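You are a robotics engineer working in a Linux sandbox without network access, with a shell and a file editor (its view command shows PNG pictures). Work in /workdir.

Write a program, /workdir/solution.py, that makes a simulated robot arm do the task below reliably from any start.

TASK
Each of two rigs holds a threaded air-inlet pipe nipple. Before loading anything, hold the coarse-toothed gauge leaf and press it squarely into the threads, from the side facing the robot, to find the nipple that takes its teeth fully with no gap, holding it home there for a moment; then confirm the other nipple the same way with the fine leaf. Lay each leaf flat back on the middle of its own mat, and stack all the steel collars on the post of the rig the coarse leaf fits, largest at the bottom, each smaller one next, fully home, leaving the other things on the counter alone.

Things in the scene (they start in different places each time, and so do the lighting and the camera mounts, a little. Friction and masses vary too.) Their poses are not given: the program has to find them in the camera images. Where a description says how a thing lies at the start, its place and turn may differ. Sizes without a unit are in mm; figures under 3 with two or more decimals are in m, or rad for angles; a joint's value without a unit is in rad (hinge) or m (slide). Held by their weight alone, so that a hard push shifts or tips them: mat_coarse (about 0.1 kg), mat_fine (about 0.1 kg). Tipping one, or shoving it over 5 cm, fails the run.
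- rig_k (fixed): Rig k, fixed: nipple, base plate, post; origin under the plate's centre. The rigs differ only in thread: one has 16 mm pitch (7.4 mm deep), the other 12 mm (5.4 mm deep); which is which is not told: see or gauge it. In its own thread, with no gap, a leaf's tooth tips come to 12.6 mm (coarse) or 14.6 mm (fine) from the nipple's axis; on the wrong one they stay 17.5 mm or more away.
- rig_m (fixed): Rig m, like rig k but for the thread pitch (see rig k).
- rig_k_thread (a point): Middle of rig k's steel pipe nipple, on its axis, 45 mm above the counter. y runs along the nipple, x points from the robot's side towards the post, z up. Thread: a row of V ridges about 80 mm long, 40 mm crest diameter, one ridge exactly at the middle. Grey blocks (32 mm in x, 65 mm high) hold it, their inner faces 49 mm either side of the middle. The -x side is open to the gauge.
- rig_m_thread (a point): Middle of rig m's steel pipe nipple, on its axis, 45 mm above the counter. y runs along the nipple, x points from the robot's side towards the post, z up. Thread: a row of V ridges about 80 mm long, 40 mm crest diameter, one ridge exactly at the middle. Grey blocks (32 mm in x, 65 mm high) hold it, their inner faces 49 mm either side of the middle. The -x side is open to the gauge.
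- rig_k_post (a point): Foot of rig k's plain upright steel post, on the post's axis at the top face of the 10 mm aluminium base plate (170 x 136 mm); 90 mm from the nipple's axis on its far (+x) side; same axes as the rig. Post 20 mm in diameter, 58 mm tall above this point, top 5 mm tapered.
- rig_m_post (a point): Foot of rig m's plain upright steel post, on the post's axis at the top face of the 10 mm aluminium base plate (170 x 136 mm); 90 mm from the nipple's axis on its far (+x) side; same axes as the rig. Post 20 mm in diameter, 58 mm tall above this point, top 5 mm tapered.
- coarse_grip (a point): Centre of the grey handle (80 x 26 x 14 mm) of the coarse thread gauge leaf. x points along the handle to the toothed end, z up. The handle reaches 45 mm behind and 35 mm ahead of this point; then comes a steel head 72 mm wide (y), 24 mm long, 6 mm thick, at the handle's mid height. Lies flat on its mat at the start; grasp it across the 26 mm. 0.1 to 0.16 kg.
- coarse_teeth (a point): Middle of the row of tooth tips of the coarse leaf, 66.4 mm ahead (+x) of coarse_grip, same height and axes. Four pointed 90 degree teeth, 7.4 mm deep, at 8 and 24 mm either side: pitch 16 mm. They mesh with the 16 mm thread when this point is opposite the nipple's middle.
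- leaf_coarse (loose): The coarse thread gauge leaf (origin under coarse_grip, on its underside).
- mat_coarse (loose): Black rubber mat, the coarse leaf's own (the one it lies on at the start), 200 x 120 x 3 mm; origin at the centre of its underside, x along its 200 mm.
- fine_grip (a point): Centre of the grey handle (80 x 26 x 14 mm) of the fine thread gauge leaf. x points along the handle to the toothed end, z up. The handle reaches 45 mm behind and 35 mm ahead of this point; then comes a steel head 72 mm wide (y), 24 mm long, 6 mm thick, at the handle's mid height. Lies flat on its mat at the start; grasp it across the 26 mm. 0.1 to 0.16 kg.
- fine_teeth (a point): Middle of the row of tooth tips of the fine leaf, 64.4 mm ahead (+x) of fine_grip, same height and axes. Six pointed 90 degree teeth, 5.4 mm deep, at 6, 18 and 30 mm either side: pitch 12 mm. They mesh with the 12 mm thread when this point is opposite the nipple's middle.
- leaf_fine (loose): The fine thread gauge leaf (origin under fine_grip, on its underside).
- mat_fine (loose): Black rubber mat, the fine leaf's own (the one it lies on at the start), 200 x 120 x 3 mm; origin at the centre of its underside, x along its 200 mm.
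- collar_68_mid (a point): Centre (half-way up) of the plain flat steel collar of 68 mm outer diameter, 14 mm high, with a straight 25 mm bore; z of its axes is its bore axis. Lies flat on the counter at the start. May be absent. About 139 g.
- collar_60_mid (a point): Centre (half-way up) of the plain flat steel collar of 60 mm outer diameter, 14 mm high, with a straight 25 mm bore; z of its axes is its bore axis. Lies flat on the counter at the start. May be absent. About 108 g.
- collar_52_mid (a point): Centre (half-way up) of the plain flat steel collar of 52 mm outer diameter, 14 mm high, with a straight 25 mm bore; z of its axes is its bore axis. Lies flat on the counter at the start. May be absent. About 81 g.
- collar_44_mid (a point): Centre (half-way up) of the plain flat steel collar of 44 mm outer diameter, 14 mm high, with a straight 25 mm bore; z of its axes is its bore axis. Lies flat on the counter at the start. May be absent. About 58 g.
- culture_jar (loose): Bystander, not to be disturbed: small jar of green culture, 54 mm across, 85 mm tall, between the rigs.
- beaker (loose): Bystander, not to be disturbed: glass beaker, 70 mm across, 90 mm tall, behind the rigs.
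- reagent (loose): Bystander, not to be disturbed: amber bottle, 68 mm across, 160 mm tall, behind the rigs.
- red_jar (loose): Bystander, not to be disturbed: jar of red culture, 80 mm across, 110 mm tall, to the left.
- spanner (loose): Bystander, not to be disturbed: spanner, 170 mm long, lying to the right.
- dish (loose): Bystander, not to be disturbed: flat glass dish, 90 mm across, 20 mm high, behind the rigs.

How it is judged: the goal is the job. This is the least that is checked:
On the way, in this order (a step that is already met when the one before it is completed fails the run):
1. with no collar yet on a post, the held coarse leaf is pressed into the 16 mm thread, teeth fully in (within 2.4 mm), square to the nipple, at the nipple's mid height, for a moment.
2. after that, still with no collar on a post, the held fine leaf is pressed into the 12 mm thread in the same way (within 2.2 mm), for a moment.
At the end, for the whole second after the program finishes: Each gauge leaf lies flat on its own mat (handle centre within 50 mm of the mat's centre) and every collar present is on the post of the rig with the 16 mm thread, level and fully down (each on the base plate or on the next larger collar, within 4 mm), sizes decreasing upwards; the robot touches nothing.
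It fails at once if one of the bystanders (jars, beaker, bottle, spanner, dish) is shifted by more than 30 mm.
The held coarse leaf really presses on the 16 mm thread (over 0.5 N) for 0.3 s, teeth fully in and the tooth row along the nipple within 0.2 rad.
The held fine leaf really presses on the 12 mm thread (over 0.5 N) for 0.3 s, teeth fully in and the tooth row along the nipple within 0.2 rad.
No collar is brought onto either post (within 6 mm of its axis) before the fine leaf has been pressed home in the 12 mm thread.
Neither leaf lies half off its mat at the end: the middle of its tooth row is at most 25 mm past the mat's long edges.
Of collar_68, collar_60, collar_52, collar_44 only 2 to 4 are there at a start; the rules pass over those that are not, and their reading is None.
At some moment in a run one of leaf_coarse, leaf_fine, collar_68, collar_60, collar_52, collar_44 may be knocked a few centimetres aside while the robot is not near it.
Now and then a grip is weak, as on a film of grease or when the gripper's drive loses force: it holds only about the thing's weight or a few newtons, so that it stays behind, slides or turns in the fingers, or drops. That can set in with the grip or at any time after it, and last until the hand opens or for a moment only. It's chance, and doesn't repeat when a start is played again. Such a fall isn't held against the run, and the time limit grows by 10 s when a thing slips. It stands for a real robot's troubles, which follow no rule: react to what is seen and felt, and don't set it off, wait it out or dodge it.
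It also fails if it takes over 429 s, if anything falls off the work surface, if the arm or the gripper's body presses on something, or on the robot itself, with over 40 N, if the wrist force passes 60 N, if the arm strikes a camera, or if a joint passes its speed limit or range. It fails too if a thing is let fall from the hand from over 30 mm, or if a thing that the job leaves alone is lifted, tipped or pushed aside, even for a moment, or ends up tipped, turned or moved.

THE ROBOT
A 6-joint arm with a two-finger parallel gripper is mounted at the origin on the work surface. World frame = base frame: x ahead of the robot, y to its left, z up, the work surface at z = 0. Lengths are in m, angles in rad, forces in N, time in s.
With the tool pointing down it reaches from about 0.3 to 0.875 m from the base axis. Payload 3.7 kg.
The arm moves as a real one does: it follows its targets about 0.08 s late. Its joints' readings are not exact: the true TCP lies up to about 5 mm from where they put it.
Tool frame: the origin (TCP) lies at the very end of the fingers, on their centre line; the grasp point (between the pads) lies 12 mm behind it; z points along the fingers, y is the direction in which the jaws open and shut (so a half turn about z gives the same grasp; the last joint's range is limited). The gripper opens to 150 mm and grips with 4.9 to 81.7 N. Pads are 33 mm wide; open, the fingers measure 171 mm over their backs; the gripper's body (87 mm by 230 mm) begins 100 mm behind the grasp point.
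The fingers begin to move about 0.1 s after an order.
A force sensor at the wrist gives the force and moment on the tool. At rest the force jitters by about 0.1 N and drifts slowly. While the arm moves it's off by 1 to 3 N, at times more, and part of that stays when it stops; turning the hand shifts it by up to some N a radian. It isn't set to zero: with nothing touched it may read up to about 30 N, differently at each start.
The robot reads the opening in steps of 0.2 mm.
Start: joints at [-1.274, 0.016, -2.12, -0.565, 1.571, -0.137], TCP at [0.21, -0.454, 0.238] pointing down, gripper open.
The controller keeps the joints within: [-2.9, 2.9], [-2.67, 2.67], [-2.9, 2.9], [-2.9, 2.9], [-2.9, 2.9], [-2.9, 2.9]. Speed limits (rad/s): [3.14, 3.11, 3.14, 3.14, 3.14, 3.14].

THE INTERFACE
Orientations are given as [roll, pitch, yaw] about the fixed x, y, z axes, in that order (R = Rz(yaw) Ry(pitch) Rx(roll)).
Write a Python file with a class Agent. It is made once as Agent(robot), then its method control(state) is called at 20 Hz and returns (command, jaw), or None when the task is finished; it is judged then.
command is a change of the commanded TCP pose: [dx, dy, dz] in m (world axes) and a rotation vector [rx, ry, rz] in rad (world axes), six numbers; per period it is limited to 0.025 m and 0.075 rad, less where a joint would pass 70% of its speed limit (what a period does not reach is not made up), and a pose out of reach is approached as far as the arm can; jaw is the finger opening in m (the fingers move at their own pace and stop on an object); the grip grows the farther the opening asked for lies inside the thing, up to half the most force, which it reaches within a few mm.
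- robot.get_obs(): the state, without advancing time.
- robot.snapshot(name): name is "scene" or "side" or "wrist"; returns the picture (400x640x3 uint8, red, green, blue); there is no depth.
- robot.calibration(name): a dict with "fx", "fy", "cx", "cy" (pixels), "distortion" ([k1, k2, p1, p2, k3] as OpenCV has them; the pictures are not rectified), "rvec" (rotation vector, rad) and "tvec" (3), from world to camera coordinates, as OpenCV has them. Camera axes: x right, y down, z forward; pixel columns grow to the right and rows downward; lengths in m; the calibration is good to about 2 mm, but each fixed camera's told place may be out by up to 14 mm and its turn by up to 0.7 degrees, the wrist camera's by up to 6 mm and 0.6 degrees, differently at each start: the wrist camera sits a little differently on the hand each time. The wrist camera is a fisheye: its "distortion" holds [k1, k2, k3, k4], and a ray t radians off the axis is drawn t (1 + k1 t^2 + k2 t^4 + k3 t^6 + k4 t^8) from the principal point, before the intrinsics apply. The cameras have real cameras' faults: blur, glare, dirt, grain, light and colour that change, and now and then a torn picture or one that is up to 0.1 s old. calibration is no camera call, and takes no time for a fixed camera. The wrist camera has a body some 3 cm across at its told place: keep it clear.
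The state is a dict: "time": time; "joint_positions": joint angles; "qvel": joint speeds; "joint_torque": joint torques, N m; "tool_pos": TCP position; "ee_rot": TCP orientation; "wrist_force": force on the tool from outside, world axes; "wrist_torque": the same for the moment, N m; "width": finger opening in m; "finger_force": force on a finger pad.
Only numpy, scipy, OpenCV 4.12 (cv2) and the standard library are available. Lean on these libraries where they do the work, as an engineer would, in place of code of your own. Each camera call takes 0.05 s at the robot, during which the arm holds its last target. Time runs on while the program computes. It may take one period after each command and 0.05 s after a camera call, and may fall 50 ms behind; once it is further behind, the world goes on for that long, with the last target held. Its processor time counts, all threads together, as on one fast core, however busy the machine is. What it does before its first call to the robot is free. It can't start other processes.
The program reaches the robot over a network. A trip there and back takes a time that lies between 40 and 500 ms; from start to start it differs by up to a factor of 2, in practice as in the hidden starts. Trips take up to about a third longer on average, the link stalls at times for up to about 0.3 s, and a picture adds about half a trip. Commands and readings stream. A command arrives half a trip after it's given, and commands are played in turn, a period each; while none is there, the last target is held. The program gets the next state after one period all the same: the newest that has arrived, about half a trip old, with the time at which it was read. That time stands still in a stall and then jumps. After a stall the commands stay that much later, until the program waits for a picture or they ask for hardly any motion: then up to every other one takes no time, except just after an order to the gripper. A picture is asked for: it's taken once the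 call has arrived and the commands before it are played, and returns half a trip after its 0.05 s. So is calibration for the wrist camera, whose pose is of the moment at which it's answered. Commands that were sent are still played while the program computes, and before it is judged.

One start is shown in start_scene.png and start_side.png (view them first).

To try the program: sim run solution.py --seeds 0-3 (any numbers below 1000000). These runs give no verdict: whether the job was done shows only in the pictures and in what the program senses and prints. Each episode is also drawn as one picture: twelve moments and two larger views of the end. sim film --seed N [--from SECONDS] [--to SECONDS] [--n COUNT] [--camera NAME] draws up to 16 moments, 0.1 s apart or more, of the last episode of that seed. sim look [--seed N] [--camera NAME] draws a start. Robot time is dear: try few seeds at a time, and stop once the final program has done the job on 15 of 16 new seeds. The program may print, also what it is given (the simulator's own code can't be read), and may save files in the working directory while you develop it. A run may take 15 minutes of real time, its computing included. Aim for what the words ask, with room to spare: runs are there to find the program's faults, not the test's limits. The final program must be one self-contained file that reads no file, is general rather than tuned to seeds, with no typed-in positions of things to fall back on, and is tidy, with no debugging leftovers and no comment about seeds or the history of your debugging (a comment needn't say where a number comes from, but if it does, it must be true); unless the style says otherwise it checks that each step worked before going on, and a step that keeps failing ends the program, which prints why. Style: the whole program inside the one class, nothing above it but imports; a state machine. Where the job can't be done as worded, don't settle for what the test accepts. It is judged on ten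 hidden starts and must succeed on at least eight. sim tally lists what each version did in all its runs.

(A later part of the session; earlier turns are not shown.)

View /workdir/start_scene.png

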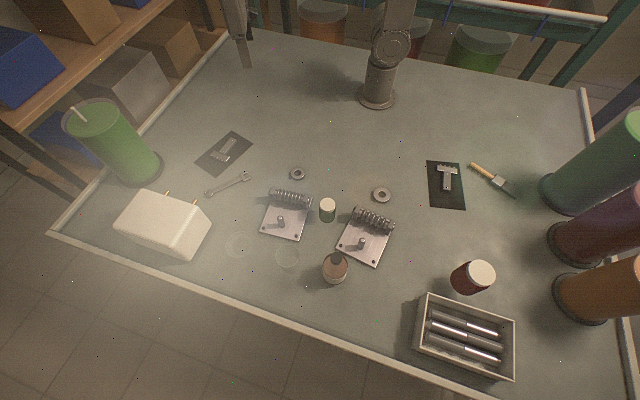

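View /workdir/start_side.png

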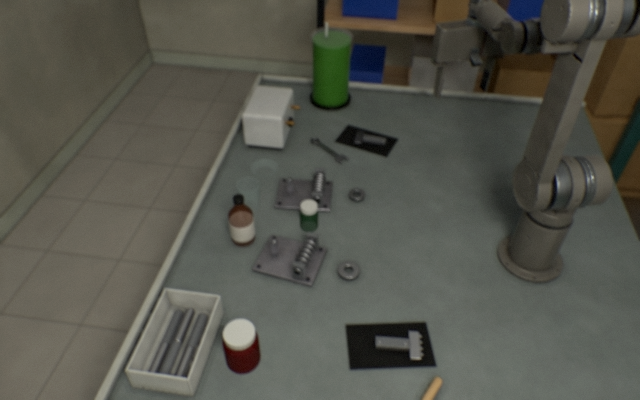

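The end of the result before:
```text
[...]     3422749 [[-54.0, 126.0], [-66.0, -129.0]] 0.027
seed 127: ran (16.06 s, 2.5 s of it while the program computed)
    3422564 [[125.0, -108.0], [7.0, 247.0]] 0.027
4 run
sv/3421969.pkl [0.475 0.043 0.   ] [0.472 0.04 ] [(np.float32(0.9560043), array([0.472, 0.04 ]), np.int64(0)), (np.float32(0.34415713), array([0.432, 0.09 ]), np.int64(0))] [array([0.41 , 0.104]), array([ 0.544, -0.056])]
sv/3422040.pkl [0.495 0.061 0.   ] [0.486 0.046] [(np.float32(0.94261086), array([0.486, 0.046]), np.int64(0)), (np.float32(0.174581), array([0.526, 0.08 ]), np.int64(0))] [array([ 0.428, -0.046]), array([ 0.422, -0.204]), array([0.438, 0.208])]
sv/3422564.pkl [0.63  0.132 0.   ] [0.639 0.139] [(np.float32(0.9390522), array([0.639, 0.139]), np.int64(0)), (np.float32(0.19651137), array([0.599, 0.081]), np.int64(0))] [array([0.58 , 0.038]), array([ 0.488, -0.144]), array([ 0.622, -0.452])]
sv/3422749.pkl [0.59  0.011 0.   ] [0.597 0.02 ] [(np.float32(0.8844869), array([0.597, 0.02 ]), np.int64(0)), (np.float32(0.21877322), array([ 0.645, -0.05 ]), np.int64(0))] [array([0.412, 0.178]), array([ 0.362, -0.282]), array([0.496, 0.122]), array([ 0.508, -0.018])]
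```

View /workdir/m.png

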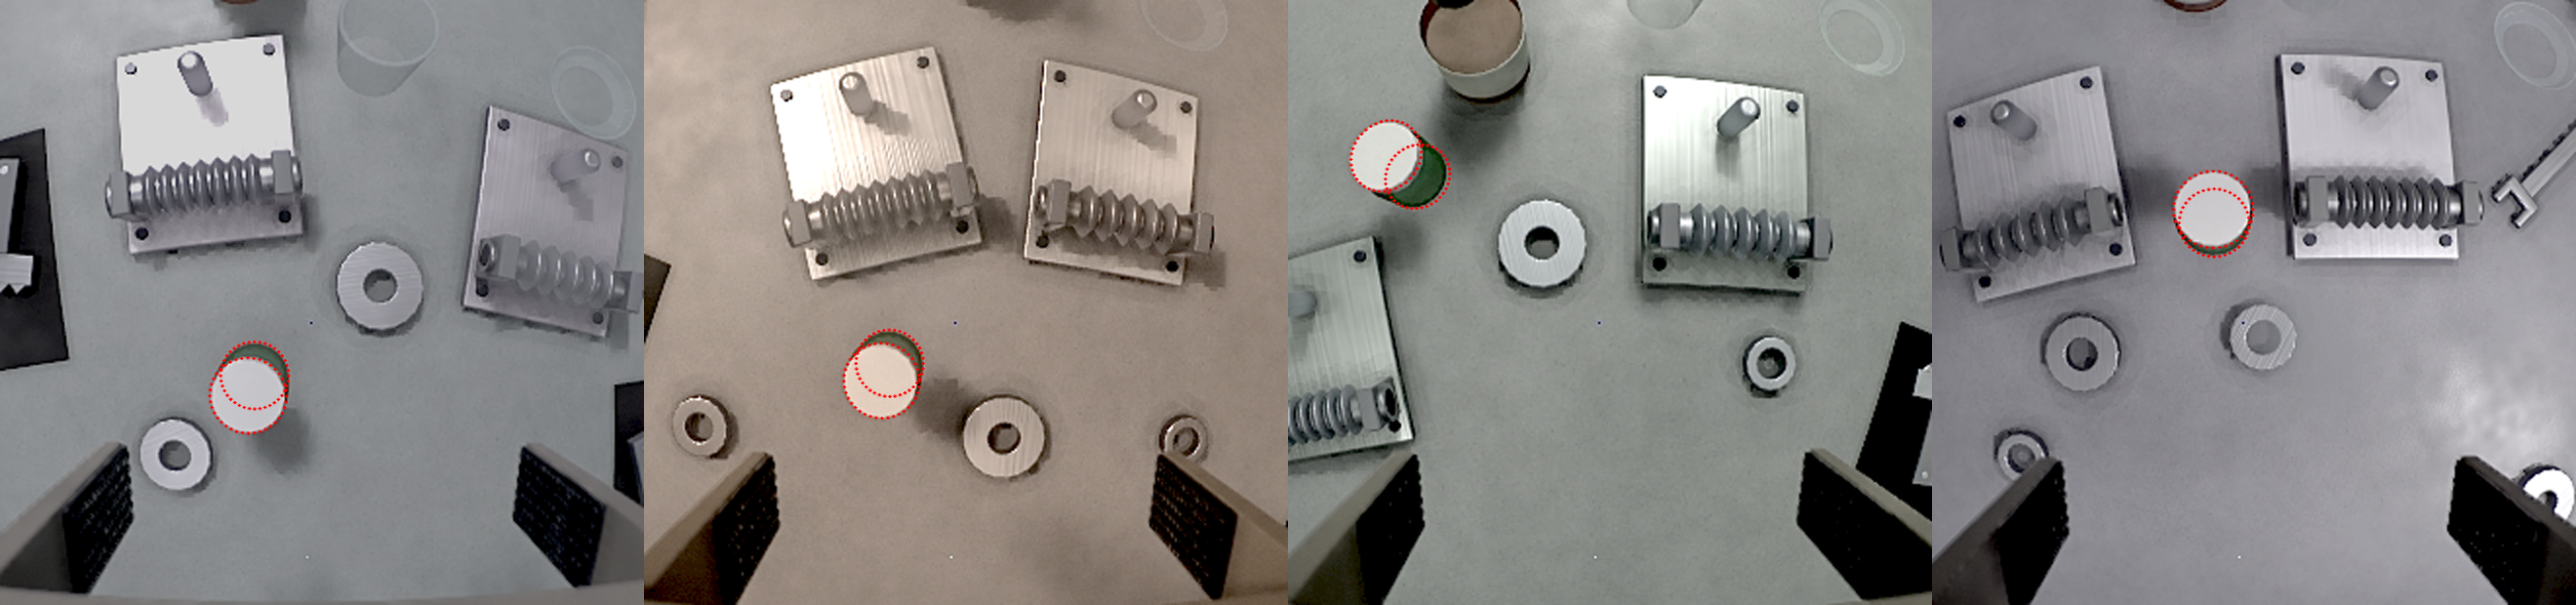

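```bash
cd /workdir && md5sum solution.py && cat ends.py && time sim run solution.py --seeds 2005-2008 2>&1 | tail -150
```

```text
77c35bac4f065c590c1e6166c66c00bf  solution.py
import sys,glob,os,cv2
from lib import tile
I=[]
for s in sys.argv[1:]:
    f=max(glob.glob('pics/film_*_%s.png'%s),key=os.path.getmtime); im=cv2.imread(f)
    a=cv2.resize(im[450:675,900:1200][40:190,50:260],None,fx=3,fy=3,interpolation=cv2.INTER_CUBIC); b=im[675:,600:][:,:400]
    o=cv2.hconcat([a,b]); cv2.putText(o,s,(5,25),0,.8,(0,255,255),2); I.append(o)
tile(I,2)
seed 2005: ran (319.14 s, 5.05 s of it while the program computed)
  peaks (forces smoothed over 0.04 s; joint_speed as a share of its limit): {'wrist_N': 17.32, 'joint_speed': 0.4}
  printed:
      51.9 s  coarse leaf: gap 0.3 mm, sideways 0.0 mm, skew -0.000 rad, pressing with 6.6 N
     101.9 s  fine leaf: gap 0.4 mm, sideways -0.1 mm, skew 0.000 rad, pressing with 6.7 N
     139.0 s  collars to stack: [60, 52, 44]
     176.6 s  60 mm collar: let go 0.8 mm above its seat
     209.8 s  52 mm collar: let go 0.9 mm above its seat
     224.6 s  44 mm collar: the grip has weakened
     262.5 s  44 mm collar: let go 0.9 mm above its seat
     285.3 s  coarse leaf: found 61 mm from where it was
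     287.4 s  coarse leaf: it has been moved from the middle of its mat
     317.0 s  finished
seed 2006: ran (274.9 s, 4.5 s of it while the program computed)
  peaks (forces smoothed over 0.04 s; joint_speed as a share of its limit): {'wrist_N': 22.86, 'joint_speed': 0.4}
  printed:
      42.8 s  coarse leaf: turned on its mat to bring it within the wrist's range
      75.9 s  coarse leaf: gap -0.6 mm, sideways 0.2 mm, skew 0.001 rad, pressing with 7.5 N
     122.4 s  fine leaf: gap 0.2 mm, sideways 0.0 mm, skew 0.001 rad, pressing with 7.5 N
     159.2 s  collars to stack: [68, 60, 44]
     192.0 s  68 mm collar: let go 0.9 mm above its seat
     221.9 s  60 mm collar: let go 0.9 mm above its seat
     251.6 s  44 mm collar: let go 0.6 mm above its seat
     272.8 s  finished
seed 2007: ran (250.32 s, 4.83 s of it while the program computed)
  peaks (forces smoothed over 0.04 s; joint_speed as a share of its limit): {'wrist_N': 16.3, 'joint_speed': 0.35}
  printed:
      31.6 s  coarse leaf: no firm grip
      63.6 s  coarse leaf: gap -0.4 mm, sideways 0.1 mm, skew -0.001 rad, pressing with 7.8 N
      84.5 s  fine leaf: found 93 mm from where it was
      99.1 s  fine leaf: it lay awkwardly, so it is laid flat in the open
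     138.0 s  fine leaf: gap 0.1 mm, sideways 0.1 mm, skew -0.000 rad, pressing with 6.8 N
     168.9 s  collars to stack: [60, 44]
     200.6 s  60 mm collar: let go 1.0 mm above its seat
     228.6 s  44 mm collar: let go 0.7 mm above its seat
     248.5 s  finished
seed 2008: ran (270.52 s, 4.16 s of it while the program computed)
  peaks (forces smoothed over 0.04 s; joint_speed as a share of its limit): {'wrist_N': 11.03, 'joint_speed': 0.4}
  printed:
      50.3 s  coarse leaf: gap -0.2 mm, sideways 0.3 mm, skew 0.000 rad, pressing with 7.3 N
      69.7 s  fine leaf: found 54 mm from where it was
      83.7 s  fine leaf: raising the handle by 0.6 rad to clear the jar
      97.5 s  fine leaf: gap 0.9 mm, sideways -0.2 mm, skew 0.006 rad, pressing with 7.7 N
     134.3 s  collars to stack: [68, 60, 52, 44]
     164.0 s  68 mm collar: let go 1.0 mm above its seat
     193.1 s  60 mm collar: let go 1.5 mm above its seat
     220.7 s  52 mm collar: let go 1.1 mm above its seat
     249.1 s  44 mm collar: let go 1.5 mm above its seat
     268.7 s  finished
seed 2005 drawn, picture: /workdir/pics/film_47_2005.png
seed 2006 drawn, picture: /workdir/pics/film_47_2006.png
seed 2007 drawn, picture: /workdir/pics/film_47_2007.png
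seed 2008 drawn, picture: /workdir/pics/film_47_2008.png
4 run

real	10m48.267s
user	0m0.034s
sys	0m0.029s
```

```bash
cd /workdir && python3 ends.py 2005 2006 2007 2008
```

View /workdir/m.png

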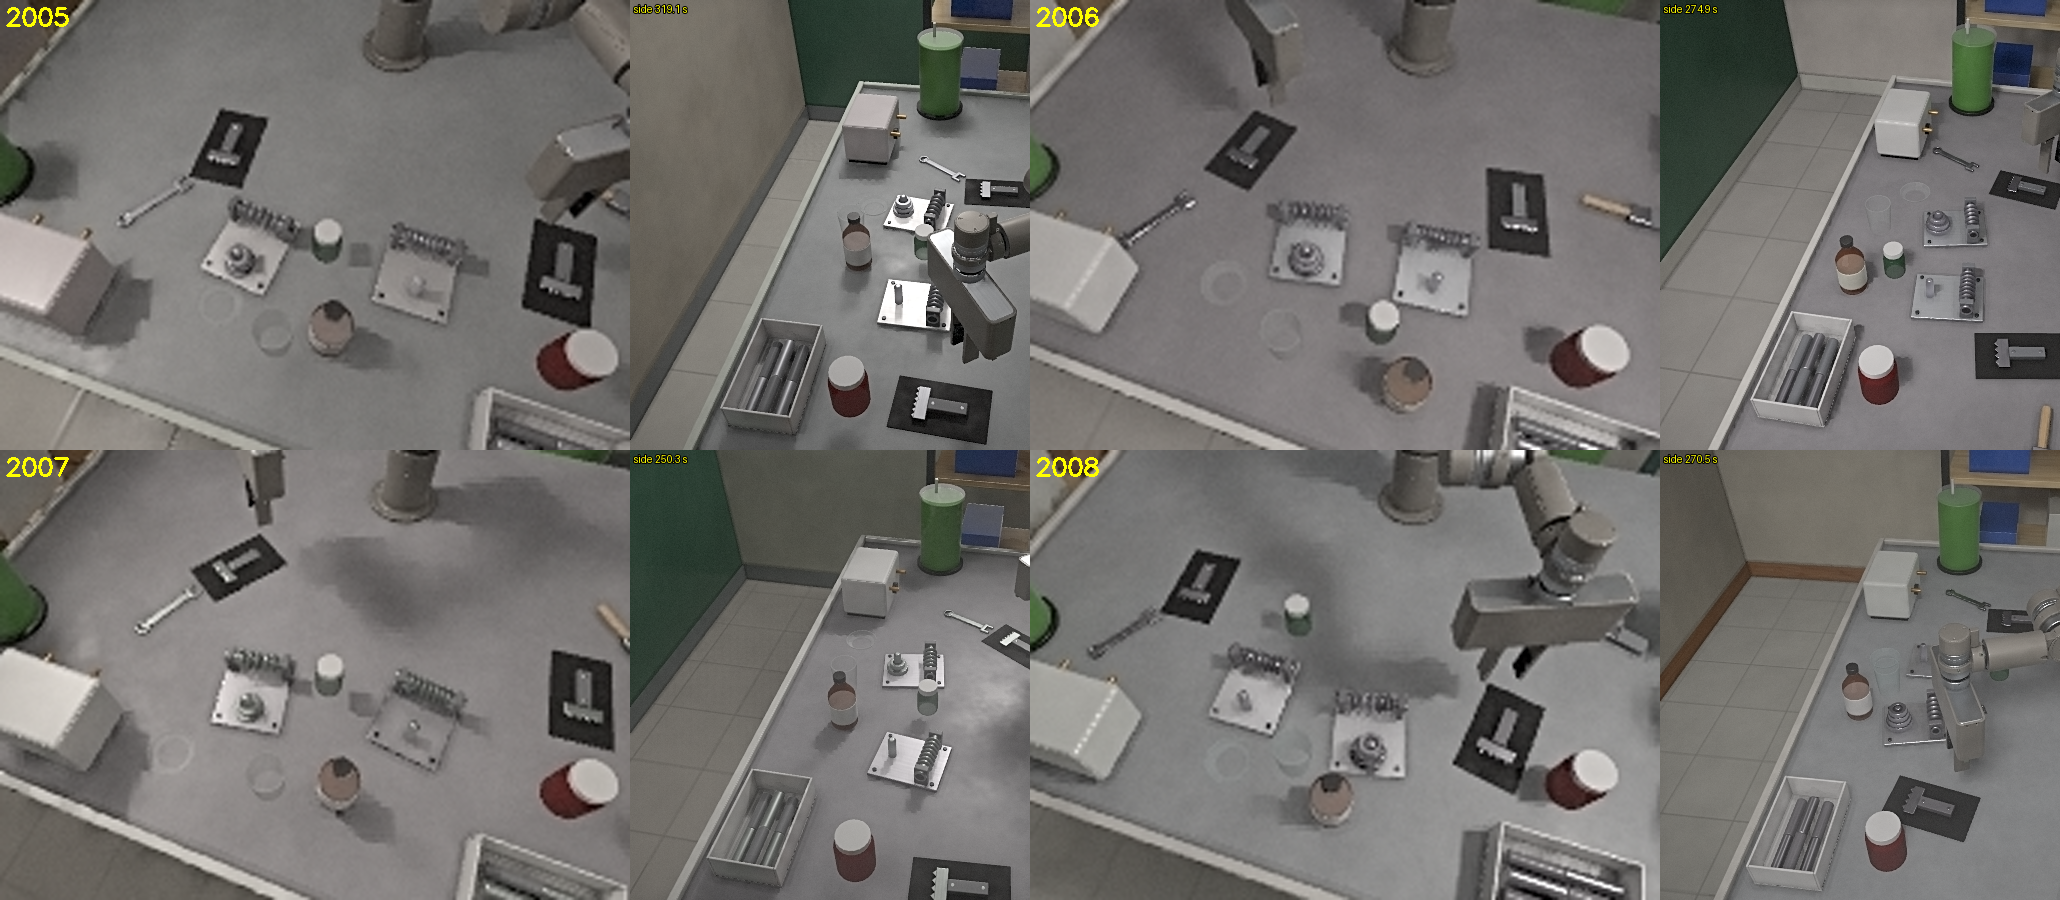

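```bash
cd /workdir && grep -n "jar\|tilt" solution.py | head -80
```

```bash
cd /workdir && cat sv.py; cat devtail.py | head -60; sim tally
```

```text
68:        self.tilt = 0.0             # commanded nose-down pitch of the hand
69:        self.tilt_goal = 0.0
105:        """Turns a hand motion, and the next bit of any tilting or levelling, into the robot's six numbers."""
108:        self.tilt += np.clip(self.tilt_goal - self.tilt, -0.015, 0.015)
114:        return Rotation.from_euler("yz", (self.tilt, self.at[3]))
240:        yaw, tilt = self.collar_attitude(thing) if thing.is_collar else (thing.pose[5] + np.pi * backwards, 0.0)
241:        goal = np.r_[point[:2], point[2] - self.THICKNESS / 2 + self.TIP_GAP + 0.012 * tilt, yaw]
243:        if tilt:
244:            self.tilt_goal = tilt
260:        self.grip = self.frame([grip[0, 3], 0, grip[2, 3], 0, -tilt, np.pi * backwards])
265:        if thing.propped or tilt or not (thing.is_collar or along == self.LEAF_GRASP):
289:        tilt, standoff = self.plan_approach(rig, home)
290:        yield from self.carry(self.gauge_pose(rig, standoff), rise=0.065 if tilt else 0.025)
297:        if tilt:
298:            self.report(f"raising the handle by {tilt:.1f} rad to clear the jar")
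299:            self.tilt_goal = tilt
310:        yield from self.glide(self.raised(self.gauge_pose(rig, standoff, tilt), self.at[2]), 0.02)
312:        self.tilt_goal = 0.0
411:        yield from self.go(self.raised(self.gauge_pose(rig, standoff, self.tilt), self.at[2]))
413:        if (yield from self.feel(self.gauge_pose(rig, standoff, self.tilt), 5.0, speed)):
416:        yield from self.go(self.gauge_pose(rig, standoff, self.tilt))
418:        yield from self.feel(self.gauge_pose(rig, home - 0.003, self.tilt), 4.0, self.TOUCH, press=True)
428:        goal = self.aim(middle, spot, yaw, self.tilt)
455:        self.tilt_goal = 0.0
457:    def aim(self, point, target, yaw, tilt=0.0):
458:        """The hand pose, at this yaw and tilt, that brings a point of the held thing to the target."""
459:        return np.r_[target - self.on([0, 0, 0, 0, tilt, yaw], self.apply(self.grip, point)), yaw]
461:    def gauge_pose(self, rig, distance, tilt=0.0):
464:        return self.aim(self.teeth(self.thing), target, rig.pose[5] - self.pose_of(self.grip)[5], tilt)
542:        """The hand's yaw and tilt for grasping a collar; near the base it leans outwards to spare the elbow."""
557:        """The hand's tilt, and how far from the nipple's axis to bring the teeth down.
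559:        Level and outside the crests if the jar leaves room; otherwise nearer, and last with the handle raised.
561:        jar, radius, height = self.bystanders[0]
567:            tilt, distance = option
568:            x, y, z, yaw = self.gauge_pose(rig, distance, tilt)
569:            points = self.on([x, y, z, 0, tilt, yaw], outline)
570:            beside = np.linalg.norm(points[:, :2] - jar[:2], axis=1) - radius
574:        return max(((tilt, distance) for tilt in np.arange(0, 0.85, 0.1) for distance in distances), key=room)
652:        while abs(self.tilt - self.tilt_goal) > 1e-9 or self.off_level.any():
805:        """Places the small jar, the bottle and the red jar as (centre, radius, height)."""
808:        jar = self.find_colour(fixed + views, green, (0.015, 0.035, 0.055), (0.33, 0.85, right - 0.05, left + 0.05))
809:        plan = self.plan_view(views, 0.085, self.around(jar, 0.065))
812:        red_jar = self.find_colour(fixed, red, (0.02, 0.05, 0.08), (0.45, 0.85, 0.28, 0.56))
813:        self.bystanders = [(lid, 0.027, 0.085) if score > 0.55 else (jar, 0.045, 0.085),
814:                           (bottle, 0.034, 0.160), (red_jar, 0.05, 0.110)]
898:        if self.tilt_goal:
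```

```text
from collections import Counter, deque
from types import SimpleNamespace

import cv2
import numpy as np
from scipy import ndimage, signal
from scipy.optimize import least_squares
from scipy.spatial import cKDTree
from scipy.spatial.transform import Rotation


class Agent:
    """Gauges both nipples, lays the leaves back and stacks the collars on the coarse rig's post.

    A state machine: each state_* method is a generator that yields hand motions (dx, dy, dz, dyaw)
    and returns the name of the next state. Things are found by matching edge models to wrist
    pictures. A pose is (x, y, z, roll, pitch, yaw) of the middle of a thing's underside. The hand
    frame is the tool frame turned upright: origin at the TCP, z up, the camera on its +x side.
    """

    PERIOD = 0.05
    TIME_LIMIT = 429.0
    MAX_TRIES = 5
    ASKEW = "it sits askew in the fingers"
    MISSING = "a collar is not where it was seen"

    # Robot
    WRIST_OFFSET = 0.067        # the TCP lies this far beside the plane of the arm
    MAX_TWIST = 2.8             # usable range of the last joint
    MIN_REACH = 0.31            # nearest the upright hand may come to the base at hover height
    LOW_REACH = 0.365           # the same at counter height, where the elbow's range ends sooner
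    HOVER = 0.125               # the empty hand travels and looks from this height
    CREEP = 0.005               # speed wherever contact is possible
    TOUCH = 0.0025              # speed wherever contact is meant
    FIRM = 40.0                 # least finger force of a sound grip
    HOLD = 1.0                  # how long a leaf is held home
    TIP_GAP = 0.003             # fingertips above the underside of what they grasp
    FINGER_GAP = 0.007          # room between an open finger and what it grasps

    # Parts
    COARSE, FINE = 0.016, 0.012
    TOOTH_DEPTH = {COARSE: 0.0074, FINE: 0.0054}
    HEAD_END = 0.059
    LEAF_GRASP = 0.010          # a leaf's balance point, ahead of the handle's centre
    CREST = 0.020
    NIPPLE = np.array([-0.045, 0.0, 0.045])
    POST_FOOT = np.array([0.045, 0.0, 0.010])
    POST_HEIGHT = 0.058
    COLLAR_SIZES = (0.068, 0.060, 0.052, 0.044)
    THICKNESS = 0.014           # of a collar and of a leaf's handle
    MAT_THICKNESS = 0.003
    BORE_EDGE = 0.013           # the bore's radius as it shows, with its chamfer
    RIM_CHAMFER = 0.00125

    # Vision
    CELL = 0.002
    COUNTER = (0.2, 0.86, -0.64, 0.64)
    FLAT = (0.01, 0.01, 0.0002, 0.002, 0.002, 0.1)      # how far a fit may stray from its first guess
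    LEVEL = (0.01, 0.01, 0.005, 0.005, 0.005, 0.1)
    LOOSE = (0.01, 0.01, 0.01, 0.2, 0.2, 0.1)

    def __init__(self, robot):
        cv2.setNumThreads(1)
        self.robot = robot
        self.state = None
        self.recent = deque(maxlen=4)
        self.at = None              # commanded x, y, z, yaw of the hand
        self.tilt = 0.0             # commanded nose-down pitch of the hand
        self.tilt_goal = 0.0
        self.off_level = np.zeros(3)    # rotation still to be made up to bring the hand to that pitch
        self.jaw = 0.15
        self.lag = None             # from giving a command to reading its effect
        self.lens = None
        self.hand_eye = None
        self.rigs, self.leaves, self.collars, self.bystanders = [], [], [], []
        self.clutter = None
        self.thing = None           # the leaf or collar being dealt with
        self.grip = None            # its frame in the hand frame while it is held
        self.weak = False           # whether that grip has been felt to weaken
        self.hang = 0.0             # how much lower than usual the held thing may reach
        self.stack_yaw = None
        self.counter_checked = False
        self.failures = Counter()
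        self.enter("survey")

    # ------------------------------------------------------------------ state machine

    def control(self, state):
        self.state = state
        if not self.recent or state["time"] > self.recent[-1]["time"]:
            self.recent.append(state)
        if self.grip is not None:
            self.weak |= state["finger_force"] < self.FIRM
            if state["width"] < self.thing.width - 0.005:
                self.grip = None
                self.enter(self.retry("recover", "slipped out of the fingers"))
        while self.steps is not None:
            try:
                return self.command(next(self.steps)), self.jaw
            except StopIteration as finished:
                self.enter(finished.value)
        return None

    def command(self, step):
        """Turns a hand motion, and the next bit of any tilting or levelling, into the robot's six numbers."""
        before = self.attitude()
        self.at = self.at + step
        self.tilt += np.clip(self.tilt_goal - self.tilt, -0.015, 0.015)
        levelling = np.clip(self.off_level, -0.005, 0.005)
        self.off_level = self.off_level - levelling
        return np.r_[step[:3], (self.attitude() * before.inv()).as_rotvec() + levelling]

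    def attitude(self):
        return Rotation.from_euler("yz", (self.tilt, self.at[3]))

    def enter(self, name):
        self.steps = None if name in ("done", "failed") else getattr(self, "state_" + name)()

    def report(self, text):
        print(f"{self.state['time']:6.1f} s  {self.thing.name + ': ' if self.thing else ''}{text}")

    def retry(self, next_state, reason):
        """Counts a failed step; names the state to go on with, or ends the run if it keeps failing."""
        key = self.thing and self.thing.name, reason
        self.failures[key] += 1
        if self.failures[key] >= self.MAX_TRIES:
            self.report(f"giving up after {self.MAX_TRIES} tries: {reason}")
            return "failed"
        self.report(reason)
        return next_state

    # ------------------------------------------------------------------ states

    def state_survey(self):
        """Calibrates the wrist camera and finds everything on the counter."""
        self.read_wrist_camera()
        fixed = [self.fixed_view(name) for name in ("scene", "side")]
        self.jaw = 0.15
        views = yield from self.sweep()
        if not self.calibrate_on_fingers(views):
            return self.retry("survey", "cannot see the finger pads")
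        plan = self.plan_view(views, 0.012, self.COUNTER)
        self.clutter = plan
        rigs = self.search(plan, self.plate_edges(), np.arange(-0.6, 0.61, 0.04), 2)
        mats = self.search(self.plan_view(views, self.MAT_THICKNESS, self.COUNTER), self.mat_edges(),
                           np.arange(-np.pi / 2, np.pi / 2, 0.06), 2)
        if min(score for score, _ in rigs + mats) < 0.45:
            return self.retry("survey", "cannot find both rigs and both mats")
        self.rigs = [SimpleNamespace(pose=pose, pitch=None) for _, pose in rigs]
        if not self.identify_leaves(views, [pose for _, pose in mats]):
            return self.retry("survey", "cannot find a leaf on each mat")
        self.collars = [self.new_collar(pose, size) for pose, size in self.spot_collars(plan)]
        self.find_bystanders(fixed, views)
        return "inspect_rigs"

    def state_inspect_rigs(self):
        """Measures each rig from close by and tells the threads apart by their outline."""
        self.jaw = 0.05
        leaning = []
        for rig in sorted(self.rigs, key=lambda r: -r.pose[1]):
            view = yield from self.look_at(self.on(rig.pose, (-0.03, 0, 0)), rig.pose[5])
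            rig.pose, support = self.fit([view], self.plate_edges(), rig.pose, self.LEVEL)
            if support < 0.4:
                return self.retry("survey", "a rig is not where it seemed to be")
            coarse, fine = (self.fit([view], self.thread_edges(pitch), rig.pose, [0.001] * 6, (1.5,))[1]
                            for pitch in (self.COARSE, self.FINE))
            leaning.append((coarse - fine, rig))
        for (_, rig), pitch in zip(sorted(leaning, key=lambda item: item[0]), (self.FINE, self.COARSE)):
            rig.pitch = pitch
        return "choose"

    def state_choose(self):
        """Picks the next thing to deal with: coarse leaf, fine leaf, then the collars from the largest."""
        yield np.zeros(4)
        self.thing = next((t for t in self.leaves + self.collars if not t.placed), None)
        if self.thing is None:
            return "check_leaves" if self.counter_checked else "check_counter"
        return "count_collars" if self.thing.is_collar and self.stack_yaw is None else "locate"

    def state_count_collars(self):
        """Searches the whole counter afresh for the collars not yet stacked."""
        self.thing = None
        views = yield from self.sweep()
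        spotted = self.spot_collars(self.plan_view(views, 0.014, self.COUNTER))
        if len(spotted) < sum(not c.placed for c in self.collars) and not self.failures[None, self.MISSING]:
            return self.retry("count_collars", self.MISSING)
        self.collars = [c for c in self.collars if c.placed] + [self.new_collar(pose, size) for pose, size in spotted]
        return "size_collars"

    def state_size_collars(self):
        """Looks at every loose collar from close by to settle the order, and at the post they go on."""
        for collar in sorted((c for c in self.collars if not c.placed), key=lambda c: self.apart(c.pose, self.at)):
            view = yield from self.look_at(collar.pose)
            self.collars = [c for c in self.collars if c is not collar]
            seen = [pose for pose, _ in self.spot_collars(self.plan_view([view], 0.014, self.around(collar.pose, 0.18)))
                    if all(self.apart(pose, other.pose) > 0.02 for other in self.collars)]
            if not seen:
                if not self.failures[None, self.MISSING]:
                    return self.retry("count_collars", self.MISSING)
                continue
            pose = min(seen, key=lambda p: self.apart(p, collar.pose))
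            if self.apart(pose, collar.pose) > 0.015:
                self.report(f"a collar lies {self.apart(pose, collar.pose) * 1000:.0f} mm from where it was")
                view = yield from self.look_at(pose)
            size, pose = self.size_collar(view, pose)
            self.collars.append(self.new_collar(pose, size))
        self.collars.sort(key=lambda c: (not c.placed, -c.width))
        sizes = [round(c.width * 1000) for c in self.collars]
        if len(sizes) < 2 or max(np.diff(sizes)) >= 0:
            return self.retry("count_collars", "the collars seen do not make up a set")
        self.report(f"collars to stack: {sizes}")
        rig = self.rig_for(self.COARSE)
        self.stack_yaw = self.best_yaw(self.seat(), self.collars[0].width, rig.pose[5])
        view = yield from self.look_at(self.seat(), self.stack_yaw)
        self.measure_rig(view, rig)
        return "choose"

    def state_locate(self):
        """Finds the thing afresh, since it may have been knocked or dropped."""
        thing = self.thing
        self.jaw = thing.width + 2 * self.FINGER_GAP
        if (yield from self.measure(thing)):
            return "grasp"
        if thing.is_collar and (yield from self.seen_on_post(thing)):
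            self.report("it is on the post")
            thing.placed = True
            return "choose"
        views = yield from self.sweep()
        pose = self.spot(thing, views, self.COUNTER)
        if pose is not None:
            thing.pose = pose
        return self.retry("locate", "not found where it was last")

    def state_grasp(self):
        """Grasps the thing, lifts it a little and checks how it sits in the fingers."""
        thing = self.thing
        along = 0.0 if thing.is_collar else self.place_on_handle(thing)
        point = self.on(thing.pose, (along, 0, self.THICKNESS / 2))
        backwards = not thing.is_collar and abs(self.twist(point, thing.pose[5])) > self.MAX_TWIST
        yaw, tilt = self.collar_attitude(thing) if thing.is_collar else (thing.pose[5] + np.pi * backwards, 0.0)
        goal = np.r_[point[:2], point[2] - self.THICKNESS / 2 + self.TIP_GAP + 0.012 * tilt, yaw]
        yield from self.glide(self.raised(goal, self.HOVER))
        if tilt:
            self.tilt_goal = tilt
            yield from self.settle()
        yield from self.go(self.raised(goal, goal[2] + self.THICKNESS + (0.012 if thing.propped else 0.002)), 0.15)
        if (yield from self.feel(goal, 4.0)):
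            if self.at[2] > goal[2] + 0.007:
                return self.retry("recover", "the fingers landed on something")
            yield from self.go(self.raised(self.at, self.at[2] + 0.001))
        yield from self.set_jaw(thing.width - 0.014)
        width, firm = self.state["width"], self.state["finger_force"] > self.FIRM
        other_size = any(abs(width - size) < 0.002 for size in self.COLLAR_SIZES if size != thing.width)
        if firm and thing.is_collar and other_size:
            yield from self.release()
            return self.retry("count_collars", "the fingers measure another size")
        if not firm or abs(width - thing.width) > 0.003:
            return self.retry("recover", "no firm grip")
        grip = np.linalg.inv(self.hand()) @ self.frame(thing.pose)
        self.grip = self.frame([grip[0, 3], 0, grip[2, 3], 0, -tilt, np.pi * backwards])
        self.weak, self.hang = False, 0.0
        if thing.disturbed:
            yield from self.slide_clear()
        yield from self.go(self.raised(self.at, self.at[2] + 0.025), 0.06)
        if thing.propped or tilt or not (thing.is_collar or along == self.LEAF_GRASP):
            self.hang = 0.02
            return self.retry("set_down", "it lay awkwardly, so it is laid flat in the open")
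        if backwards:
            return "set_down" if thing.gauged else "turn_leaf"
        fault = self.grip_fault(self.look(), fresh=True)
        if fault:
            return self.retry("set_down", fault)
        if thing.is_collar:
            return "stack"
        return "set_down" if thing.gauged else "gauge"

    def state_turn_leaf(self):
        """Turns a leaf that points where the wrist cannot, so that it can be taken teeth first."""
        leaf = self.thing
        middle = self.on(leaf.mat, (0, 0, self.MAT_THICKNESS))
        side = 1 if self.wrap(leaf.mat[5] - self.bearing(middle)) > 0 else -1
        yield from self.lay(middle, self.bearing(middle) + 0.6 * side)
        return self.retry("locate", "turned on its mat to bring it within the wrist's range")

    def state_gauge(self):
        """Presses the leaf into its thread from the robot's side and confirms that it is home."""
        leaf, rig = self.thing, self.rig_for(self.thing.pitch)
        home = self.CREST - self.TOOTH_DEPTH[leaf.pitch]
        tilt, standoff = self.plan_approach(rig, home)
        yield from self.carry(self.gauge_pose(rig, standoff), rise=0.065 if tilt else 0.025)
        view = self.look()
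        fault = self.grip_fault(view)
        if fault:
            return self.retry("set_down", fault)
< truncated lines 295-999 >
...elf.TOOTH_DEPTH[pitch], self.HEAD_END, 0.010, self.THICKNESS
        tips = np.arange(0.5 * pitch, 0.031, pitch)
        teeth = [self.polyline([(end, y - depth, z), (end + depth, y, z), (end, y + depth, z)], 0, 0.002)
                 for y in np.r_[-tips, tips]]
        head = [self.polyline([(0.0352, side * 0.013, z), (0.0352, side * 0.0358, z), (end, side * 0.0358, z)])
                for side in (1, -1)]
        handle = self.polyline([(0.033, 0.0127, top), (-0.0448, 0.0127, top),
                                (-0.0448, -0.0127, top), (0.033, -0.0127, top)])
        return np.vstack([*teeth, *head, handle])

    def rim_edges(self, size):
        return self.circle(0, 0, self.THICKNESS, size / 2 - self.RIM_CHAMFER, count=56)

    def bore_edges(self):
        return self.circle(0, 0, self.THICKNESS, self.BORE_EDGE, count=36)

    def collar_edges(self, size):
        return np.vstack([self.rim_edges(size), self.bore_edges()])

    @staticmethod
    def polyline(corners, sign=0, step=0.003):
        rows = []
        for a, b in zip(np.array(corners[:-1], float), np.array(corners[1:], float)):
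            length = np.linalg.norm(b - a)
            count = max(2, round(length / step))
            rows += [np.r_[a + (b - a) * (i + 0.5) / count, (b - a) / length, sign] for i in range(count)]
        return np.array(rows)

    @staticmethod
    def circle(x, y, z, radius, sign=0, count=40):
        angles = np.linspace(0, 2 * np.pi, count, endpoint=False)
        c, s, one = np.cos(angles), np.sin(angles), np.ones(count)
        return np.c_[x + radius * c, y + radius * s, z * one, -s, c, 0 * one, sign * one]

    # ------------------------------------------------------------------ pictures

    @staticmethod
    def make_view(image, lens, to_camera, fisheye):
        view = SimpleNamespace(image=image, to_camera=to_camera, fisheye=fisheye)
        view.matrix = np.array([[lens["fx"], 0, lens["cx"]], [0, lens["fy"], lens["cy"]], [0, 0, 1]], float)
        view.distortion = np.array(lens["distortion"], float)
        grey = cv2.cvtColor(image.astype(np.float32), cv2.COLOR_RGB2GRAY)
        view.grey = grey / max(float(np.median(grey[:300:2, ::2])), 1.0)
        smooth = cv2.GaussianBlur(view.grey, (0, 0), 0.6)
        view.gradient = np.dstack([cv2.Scharr(smooth, -1, 1, 0), cv2.Scharr(smooth, -1, 0, 1)]) / 32
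        view.noise = 0.008 + 2.5 * float(np.median(np.linalg.norm(view.gradient[:300:2, ::2], axis=2)))
        view.clear = np.zeros(grey.shape, np.float32)
        view.clear[3:-3, 3:-3] = 1
        return view

    def project(self, view, points):
        local = self.apply(view.to_camera, points.reshape(-1, 3))
        local[:, 2] = np.maximum(local[:, 2], 1e-3)
        if view.fisheye:
            pixels = cv2.fisheye.distortPoints((local[:, :2] / local[:, 2:])[None], view.matrix, view.distortion)
        else:
            pixels = cv2.projectPoints(local, np.zeros(3), np.zeros(3), view.matrix, view.distortion)[0]
        return pixels.reshape(*points.shape[:-1], 2)

    def hide(self, view, corners):
        cv2.fillConvexPoly(view.clear, cv2.convexHull(self.project(view, corners).round().astype(np.int32)), 0)

    @staticmethod
    def sample(image, pixels):
        return cv2.remap(image, pixels.astype(np.float32), None, cv2.INTER_LINEAR)

    # ------------------------------------------------------------------ rough search in a plan view

    @staticmethod
    def grid(box, cell, z):
        xs, ys = np.arange(box[0], box[1], cell), np.arange(box[2], box[3], cell)
        return np.stack(np.broadcast_arrays(xs[:, None], ys[None], z), -1)

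    @staticmethod
    def around(spot, half):
        return spot[0] - half, spot[0] + half, spot[1] - half, spot[1] + half

    def plan_view(self, views, z, box):
        """Edge directions, as complex numbers, on the level plane at height z, merged over the views."""
        grid = self.grid(box, self.CELL, z)
        signed, unsigned, total = 0, 0, 0.02
        for view in views:
            pixels = self.project(view, grid)
            flat = cv2.GaussianBlur(self.sample(view.grey, pixels), (0, 0), 0.6)
            slope = (cv2.Scharr(flat, -1, 0, 1) + 1j * cv2.Scharr(flat, -1, 1, 0)) / 32
            size = np.abs(slope) + 1e-9
            strength = size ** 2 / (size ** 2 + view.noise ** 2)
            eye = np.linalg.inv(view.to_camera)[:3, 3]
            slant = np.hypot(grid[..., 0] - eye[0], grid[..., 1] - eye[1]) / (eye[2] - z)
            weight = cv2.erode(self.sample(view.clear, pixels), np.ones((5, 5), np.uint8)) * np.exp(-(slant / 0.55) ** 2)
            signed = signed + weight * strength * slope / size
            unsigned = unsigned + weight * strength * (slope / size) ** 2
            total = total + weight
        return SimpleNamespace(signed=(signed / total).astype(np.complex64),
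                               unsigned=(unsigned / total).astype(np.complex64), corner=grid[0, 0, :2])

    def score_map(self, plan, edges, yaw=0.0):
        """How well the edge model, at this yaw, agrees with the plan view at every place (at most 1)."""
        spots = (edges[:, 0] + 1j * edges[:, 1]) * np.exp(1j * yaw) / self.CELL
        left = 1j * (edges[:, 3] + 1j * edges[:, 4]) * np.exp(1j * yaw)
        half = int(np.abs(spots).max()) + 2
        cells = np.round(spots.real).astype(int) + half, np.round(spots.imag).astype(int) + half
        score = 0
        for field, values in ((plan.signed, left * edges[:, 6]), (plan.unsigned, left ** 2 * (edges[:, 6] == 0))):
            if values.any():
                kernel = np.zeros((2 * half + 1, 2 * half + 1), np.complex64)
                np.add.at(kernel, cells, values / len(edges))
                score = score + signal.correlate(field, kernel, "same", "fft").real
        return score

    def peaks(self, plan, scores, spacing, count):
        """The best separate places as (score, spot, index of the map that is best there)."""
        best, found = np.max(scores, axis=0), []
        for _ in range(count):
            i, j = np.unravel_index(best.argmax(), best.shape)
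            found.append((best[i, j], plan.corner + self.CELL * np.array([i, j]), np.argmax([s[i, j] for s in scores])))
            cv2.circle(best, (int(j), int(i)), int(spacing / self.CELL), -1.0, -1)
        return found

    def search(self, plan, edges, yaws, count):
        """The best separate matches of an edge model as (score, pose)."""
        scores = [self.score_map(plan, edges, yaw) for yaw in yaws]
        return [(score, np.r_[spot, 0, 0, 0, yaws[index]])
                for score, spot, index in self.peaks(plan, scores, 0.13, count)]

    # ------------------------------------------------------------------ exact fit in the pictures

    def match_edges(self, view, edges, pose, reach):
        """Looks across each model edge, up to reach pixels either way, for the picture's edge."""
        placed = self.frame(pose)
        points = self.apply(placed, edges[:, :3])
        pixels = self.project(view, points)
        along = self.project(view, points + 1e-4 * edges[:, 3:6] @ placed[:3, :3].T) - pixels
        along /= np.linalg.norm(along, axis=1, keepdims=True) + 1e-12
        normal = np.c_[along[:, 1], -along[:, 0]]
        steps = np.arange(-reach - 0.5, reach + 0.6, 0.25)
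        slope = self.sample(view.gradient, pixels[:, None] + steps[None, :, None] * normal[:, None])
        across, sideways = (np.einsum("nsk,nk->ns", slope, direction) for direction in (normal, along))
        response = np.where(edges[:, 6:] == 0, np.abs(across), edges[:, 6:] * across) - 0.5 * np.abs(sideways)
        response = ndimage.gaussian_filter1d(response, 1.5, axis=1)
        peak = (response > np.roll(response, 1, 1)) & (response >= np.roll(response, -1, 1))
        peak[:, [0, -1]] = False
        merit = peak * np.sqrt(response.clip(0)) * np.exp(-0.5 * (steps / reach) ** 2)
        best = merit.argmax(1).clip(1, len(steps) - 2)
        before, top, after = (response[np.arange(len(edges)), best + i] for i in (-1, 0, 1))
        offset = steps[best] + 0.25 * np.clip(0.5 * (after - before) / np.maximum(2 * top - before - after, 1e-9), -1, 1)
        visible = self.sample(view.clear, pixels[None])[0] > 0.99
        strength = (merit.max(1) > 0) * visible * top ** 2 / (top ** 2 + view.noise ** 2)
        return SimpleNamespace(pixels=pixels + offset[:, None] * normal, normal=normal, offset=offset,
                               strength=strength, visible=visible)

    def fit(self, views, edges, guess, leeway, reaches=(5, 3, 1.5, 1.5)):
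        """The pose near the guess that lays the edge model on the pictures' edges, and its support."""
        guess, leeway, shift = np.array(guess, float), np.array(leeway), np.zeros(6)

        def residuals(shift, matches, scale):
            points = self.on(guess + shift * leeway, edges[:, :3])
            parts = [shift]
            for view, match in zip(views, matches):
                miss = ((self.project(view, points) - match.pixels) * match.normal).sum(1) / scale
                parts.append(np.sign(miss) * np.sqrt(match.strength * np.log1p(miss ** 2)))
            return np.concatenate(parts)

        for reach in reaches:
            matches = [self.match_edges(view, edges, guess + shift * leeway, reach) for view in views]
            shift = least_squares(residuals, shift, xtol=1e-3, ftol=1e-4, max_nfev=12, args=(matches, 0.3 * reach)).x
        pose = guess + shift * leeway
        return pose, self.support(views, edges, pose)

    def support(self, views, edges, pose):
        """The share of the model's visible edges that the pictures bear out."""
        matches = [self.match_edges(view, edges, pose, 1.5) for view in views]
        hits = sum(match.strength @ np.exp(-0.5 * (match.offset / 0.8) ** 2) for match in matches)
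        return hits / max(sum(match.visible.sum() for match in matches), 0.4 * len(edges) * len(views))

    # ------------------------------------------------------------------ geometry

    @staticmethod
    def frame(pose):
        matrix = np.eye(4)
        matrix[:3, :3] = Rotation.from_euler("xyz", pose[3:]).as_matrix()
        matrix[:3, 3] = pose[:3]
        return matrix

    @staticmethod
    def camera_frame(lens):
        matrix = np.eye(4)
        matrix[:3, :3] = Rotation.from_rotvec(np.array(lens["rvec"], float)).as_matrix()
        matrix[:3, 3] = lens["tvec"]
        return matrix

    @staticmethod
    def pose_of(matrix):
        return np.r_[matrix[:3, 3], Rotation.from_matrix(matrix[:3, :3]).as_euler("xyz")]

    @staticmethod
    def apply(matrix, points):
        return np.asarray(points, float) @ matrix[:3, :3].T + matrix[:3, 3]

    def on(self, pose, points):
        """World coordinates of points given in the frame of a pose."""
        return self.apply(self.frame(pose), points)

    @staticmethod
    def raised(hand_pose, z):
        return np.array([hand_pose[0], hand_pose[1], z, hand_pose[3]])

    @staticmethod
    def apart(a, b):
        return float(np.hypot(a[0] - b[0], a[1] - b[1]))

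    @staticmethod
    def wrap(angle):
        return (angle + np.pi) % (2 * np.pi) - np.pi

import pickle,time
Base=Agent
class Agent(Base):
    def find_bystanders(s,fixed,views):
        super().find_bystanders(fixed,views); tag='%d'%(time.time()*100%1e7)
        pickle.dump(([(v.image,v.matrix,v.distortion,v.to_camera,v.fisheye,v.clear>0) for v in fixed+views],s.rigs,s.collars,s.bystanders),open('sv/%s.pkl'%tag,'wb'))
        print(tag,[(s.apply(np.linalg.inv(s.frame(r.pose)),s.bystanders[0][0][:3])[:2]*1000).round().tolist() for r in s.rigs],s.bystanders[0][1])
    def state_inspect_rigs(s):
        yield np.zeros(4); return 'done'

import pickle, time, sys, traceback
Base = Agent
class Agent(Base):
    def __init__(s, robot):
        s.log=[]; s.fits=[]; s.imgs=[]; s.names=[]; s.sname=''
        super().__init__(robot)
    def enter(s,name):
        s.sname=name; s.names.append((s.state['time'] if s.state else 0,name)); super().enter(name)
    def make_view(s,image,lens,to_camera,fisheye):
        v=Base.make_view(image,lens,to_camera,fisheye); v.idx=len(s.imgs); s.imgs.append((image,lens,fisheye,s.state['time'],s.sname)); return v
    def fit(s,views,edges,guess,leeway,reaches=(5,3,1.5,1.5)):
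        p,q=super().fit(views,edges,guess,leeway,reaches)
        f=sys._getframe(1)
        while f.f_code.co_name.startswith('<'): f=f.f_back
        s.fits.append(dict(t=s.state['time'],who=f.f_code.co_name,state=s.sname,views=[(v.idx,v.to_camera,getattr(v,'hand',None),np.packbits(v.clear>0)) for v in views],edges=edges,guess=np.array(guess),leeway=leeway,reaches=reaches,pose=p.copy(),q=q))
        return p,q
    def control(s,st):
        try: r=super().control(st)
        except Exception:
            print(traceback.format_exc()); r=None
        s.log.append(dict(st,at=s.at.copy(),jaw=s.jaw,name=s.sname,held=s.grip is not None))
        if r is None or st['time']>425:
            tag='%d'%(time.time()*100%1e7); print('log',tag,'lag',s.lag)
            pickle.dump(dict(log=s.log,fits=s.fits,imgs=[(cv2.imencode('.jpg',i[0].clip(0,255).astype('u1'),[1,97])[1],)+i[1:] for i in s.imgs],names=s.names,by=s.bystanders,rigs=s.rigs,leaves=s.leaves,collars=s.collars,he=s.hand_eye),open('r/%s.pkl'%tag,'wb'))
            return None
        return r
version 1, probe.py: 1 runs, on seeds 1; peak wrist force 1 N, highest fall 0 mm, largest shift of a thing to be left alone 0 mm
version 2, probe2.py: 8 runs, on seeds 2-9; peak wrist force 3 N, highest fall 0 mm, largest shift of a thing to be left alone 0 mm
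version 3, probe3.py: 3 runs, on seeds 4-5,7; peak wrist force 21 N, highest fall 0 mm, largest shift of a thing to be left alone 0 mm
version 4, dev.py: 1 runs, on seeds 4; peak wrist force 37 N, highest fall 0 mm, largest shift of a thing to be left alone 0 mm
version 5, dev.py: 4 runs, on seeds 3,5,7,9; peak wrist force 44 N, highest fall 0 mm, largest shift of a thing to be left alone 0 mm
version 6, dev.py: 4 runs, on seeds 5,9,110,113; peak wrist force 26 N, highest fall 1 mm, largest shift of a thing to be left alone 3 mm
version 7, devi.py: 4 runs, on seeds 2,6,8-9; peak wrist force 40 N, highest fall 49 mm, largest shift of a thing to be left alone 0 mm
version 8, dev.py: 4 runs, on seeds 1001-1004; peak wrist force 21 N, highest fall 0 mm, largest shift of a thing to be left alone 80 mm
version 9, devi.py: 3 runs, on seeds 6,8-9; peak wrist force 18 N, highest fall 47 mm, largest shift of a thing to be left alone 5 mm
version 10, devi.py: 3 runs, on seeds 5,9,110; peak wrist force 24 N, highest fall 1 mm, largest shift of a thing to be left alone 6 mm
version 11, solution.py as it stands: 8 runs, on seeds 2001-2008; peak wrist force 24 N, highest fall 0 mm, largest shift of a thing to be left alone 0 mm
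version 12, sv.py: 4 runs, on seeds 104,127,2002-2003; peak wrist force 2 N, highest fall 0 mm, largest shift of a thing to be left alone 0 mm
```

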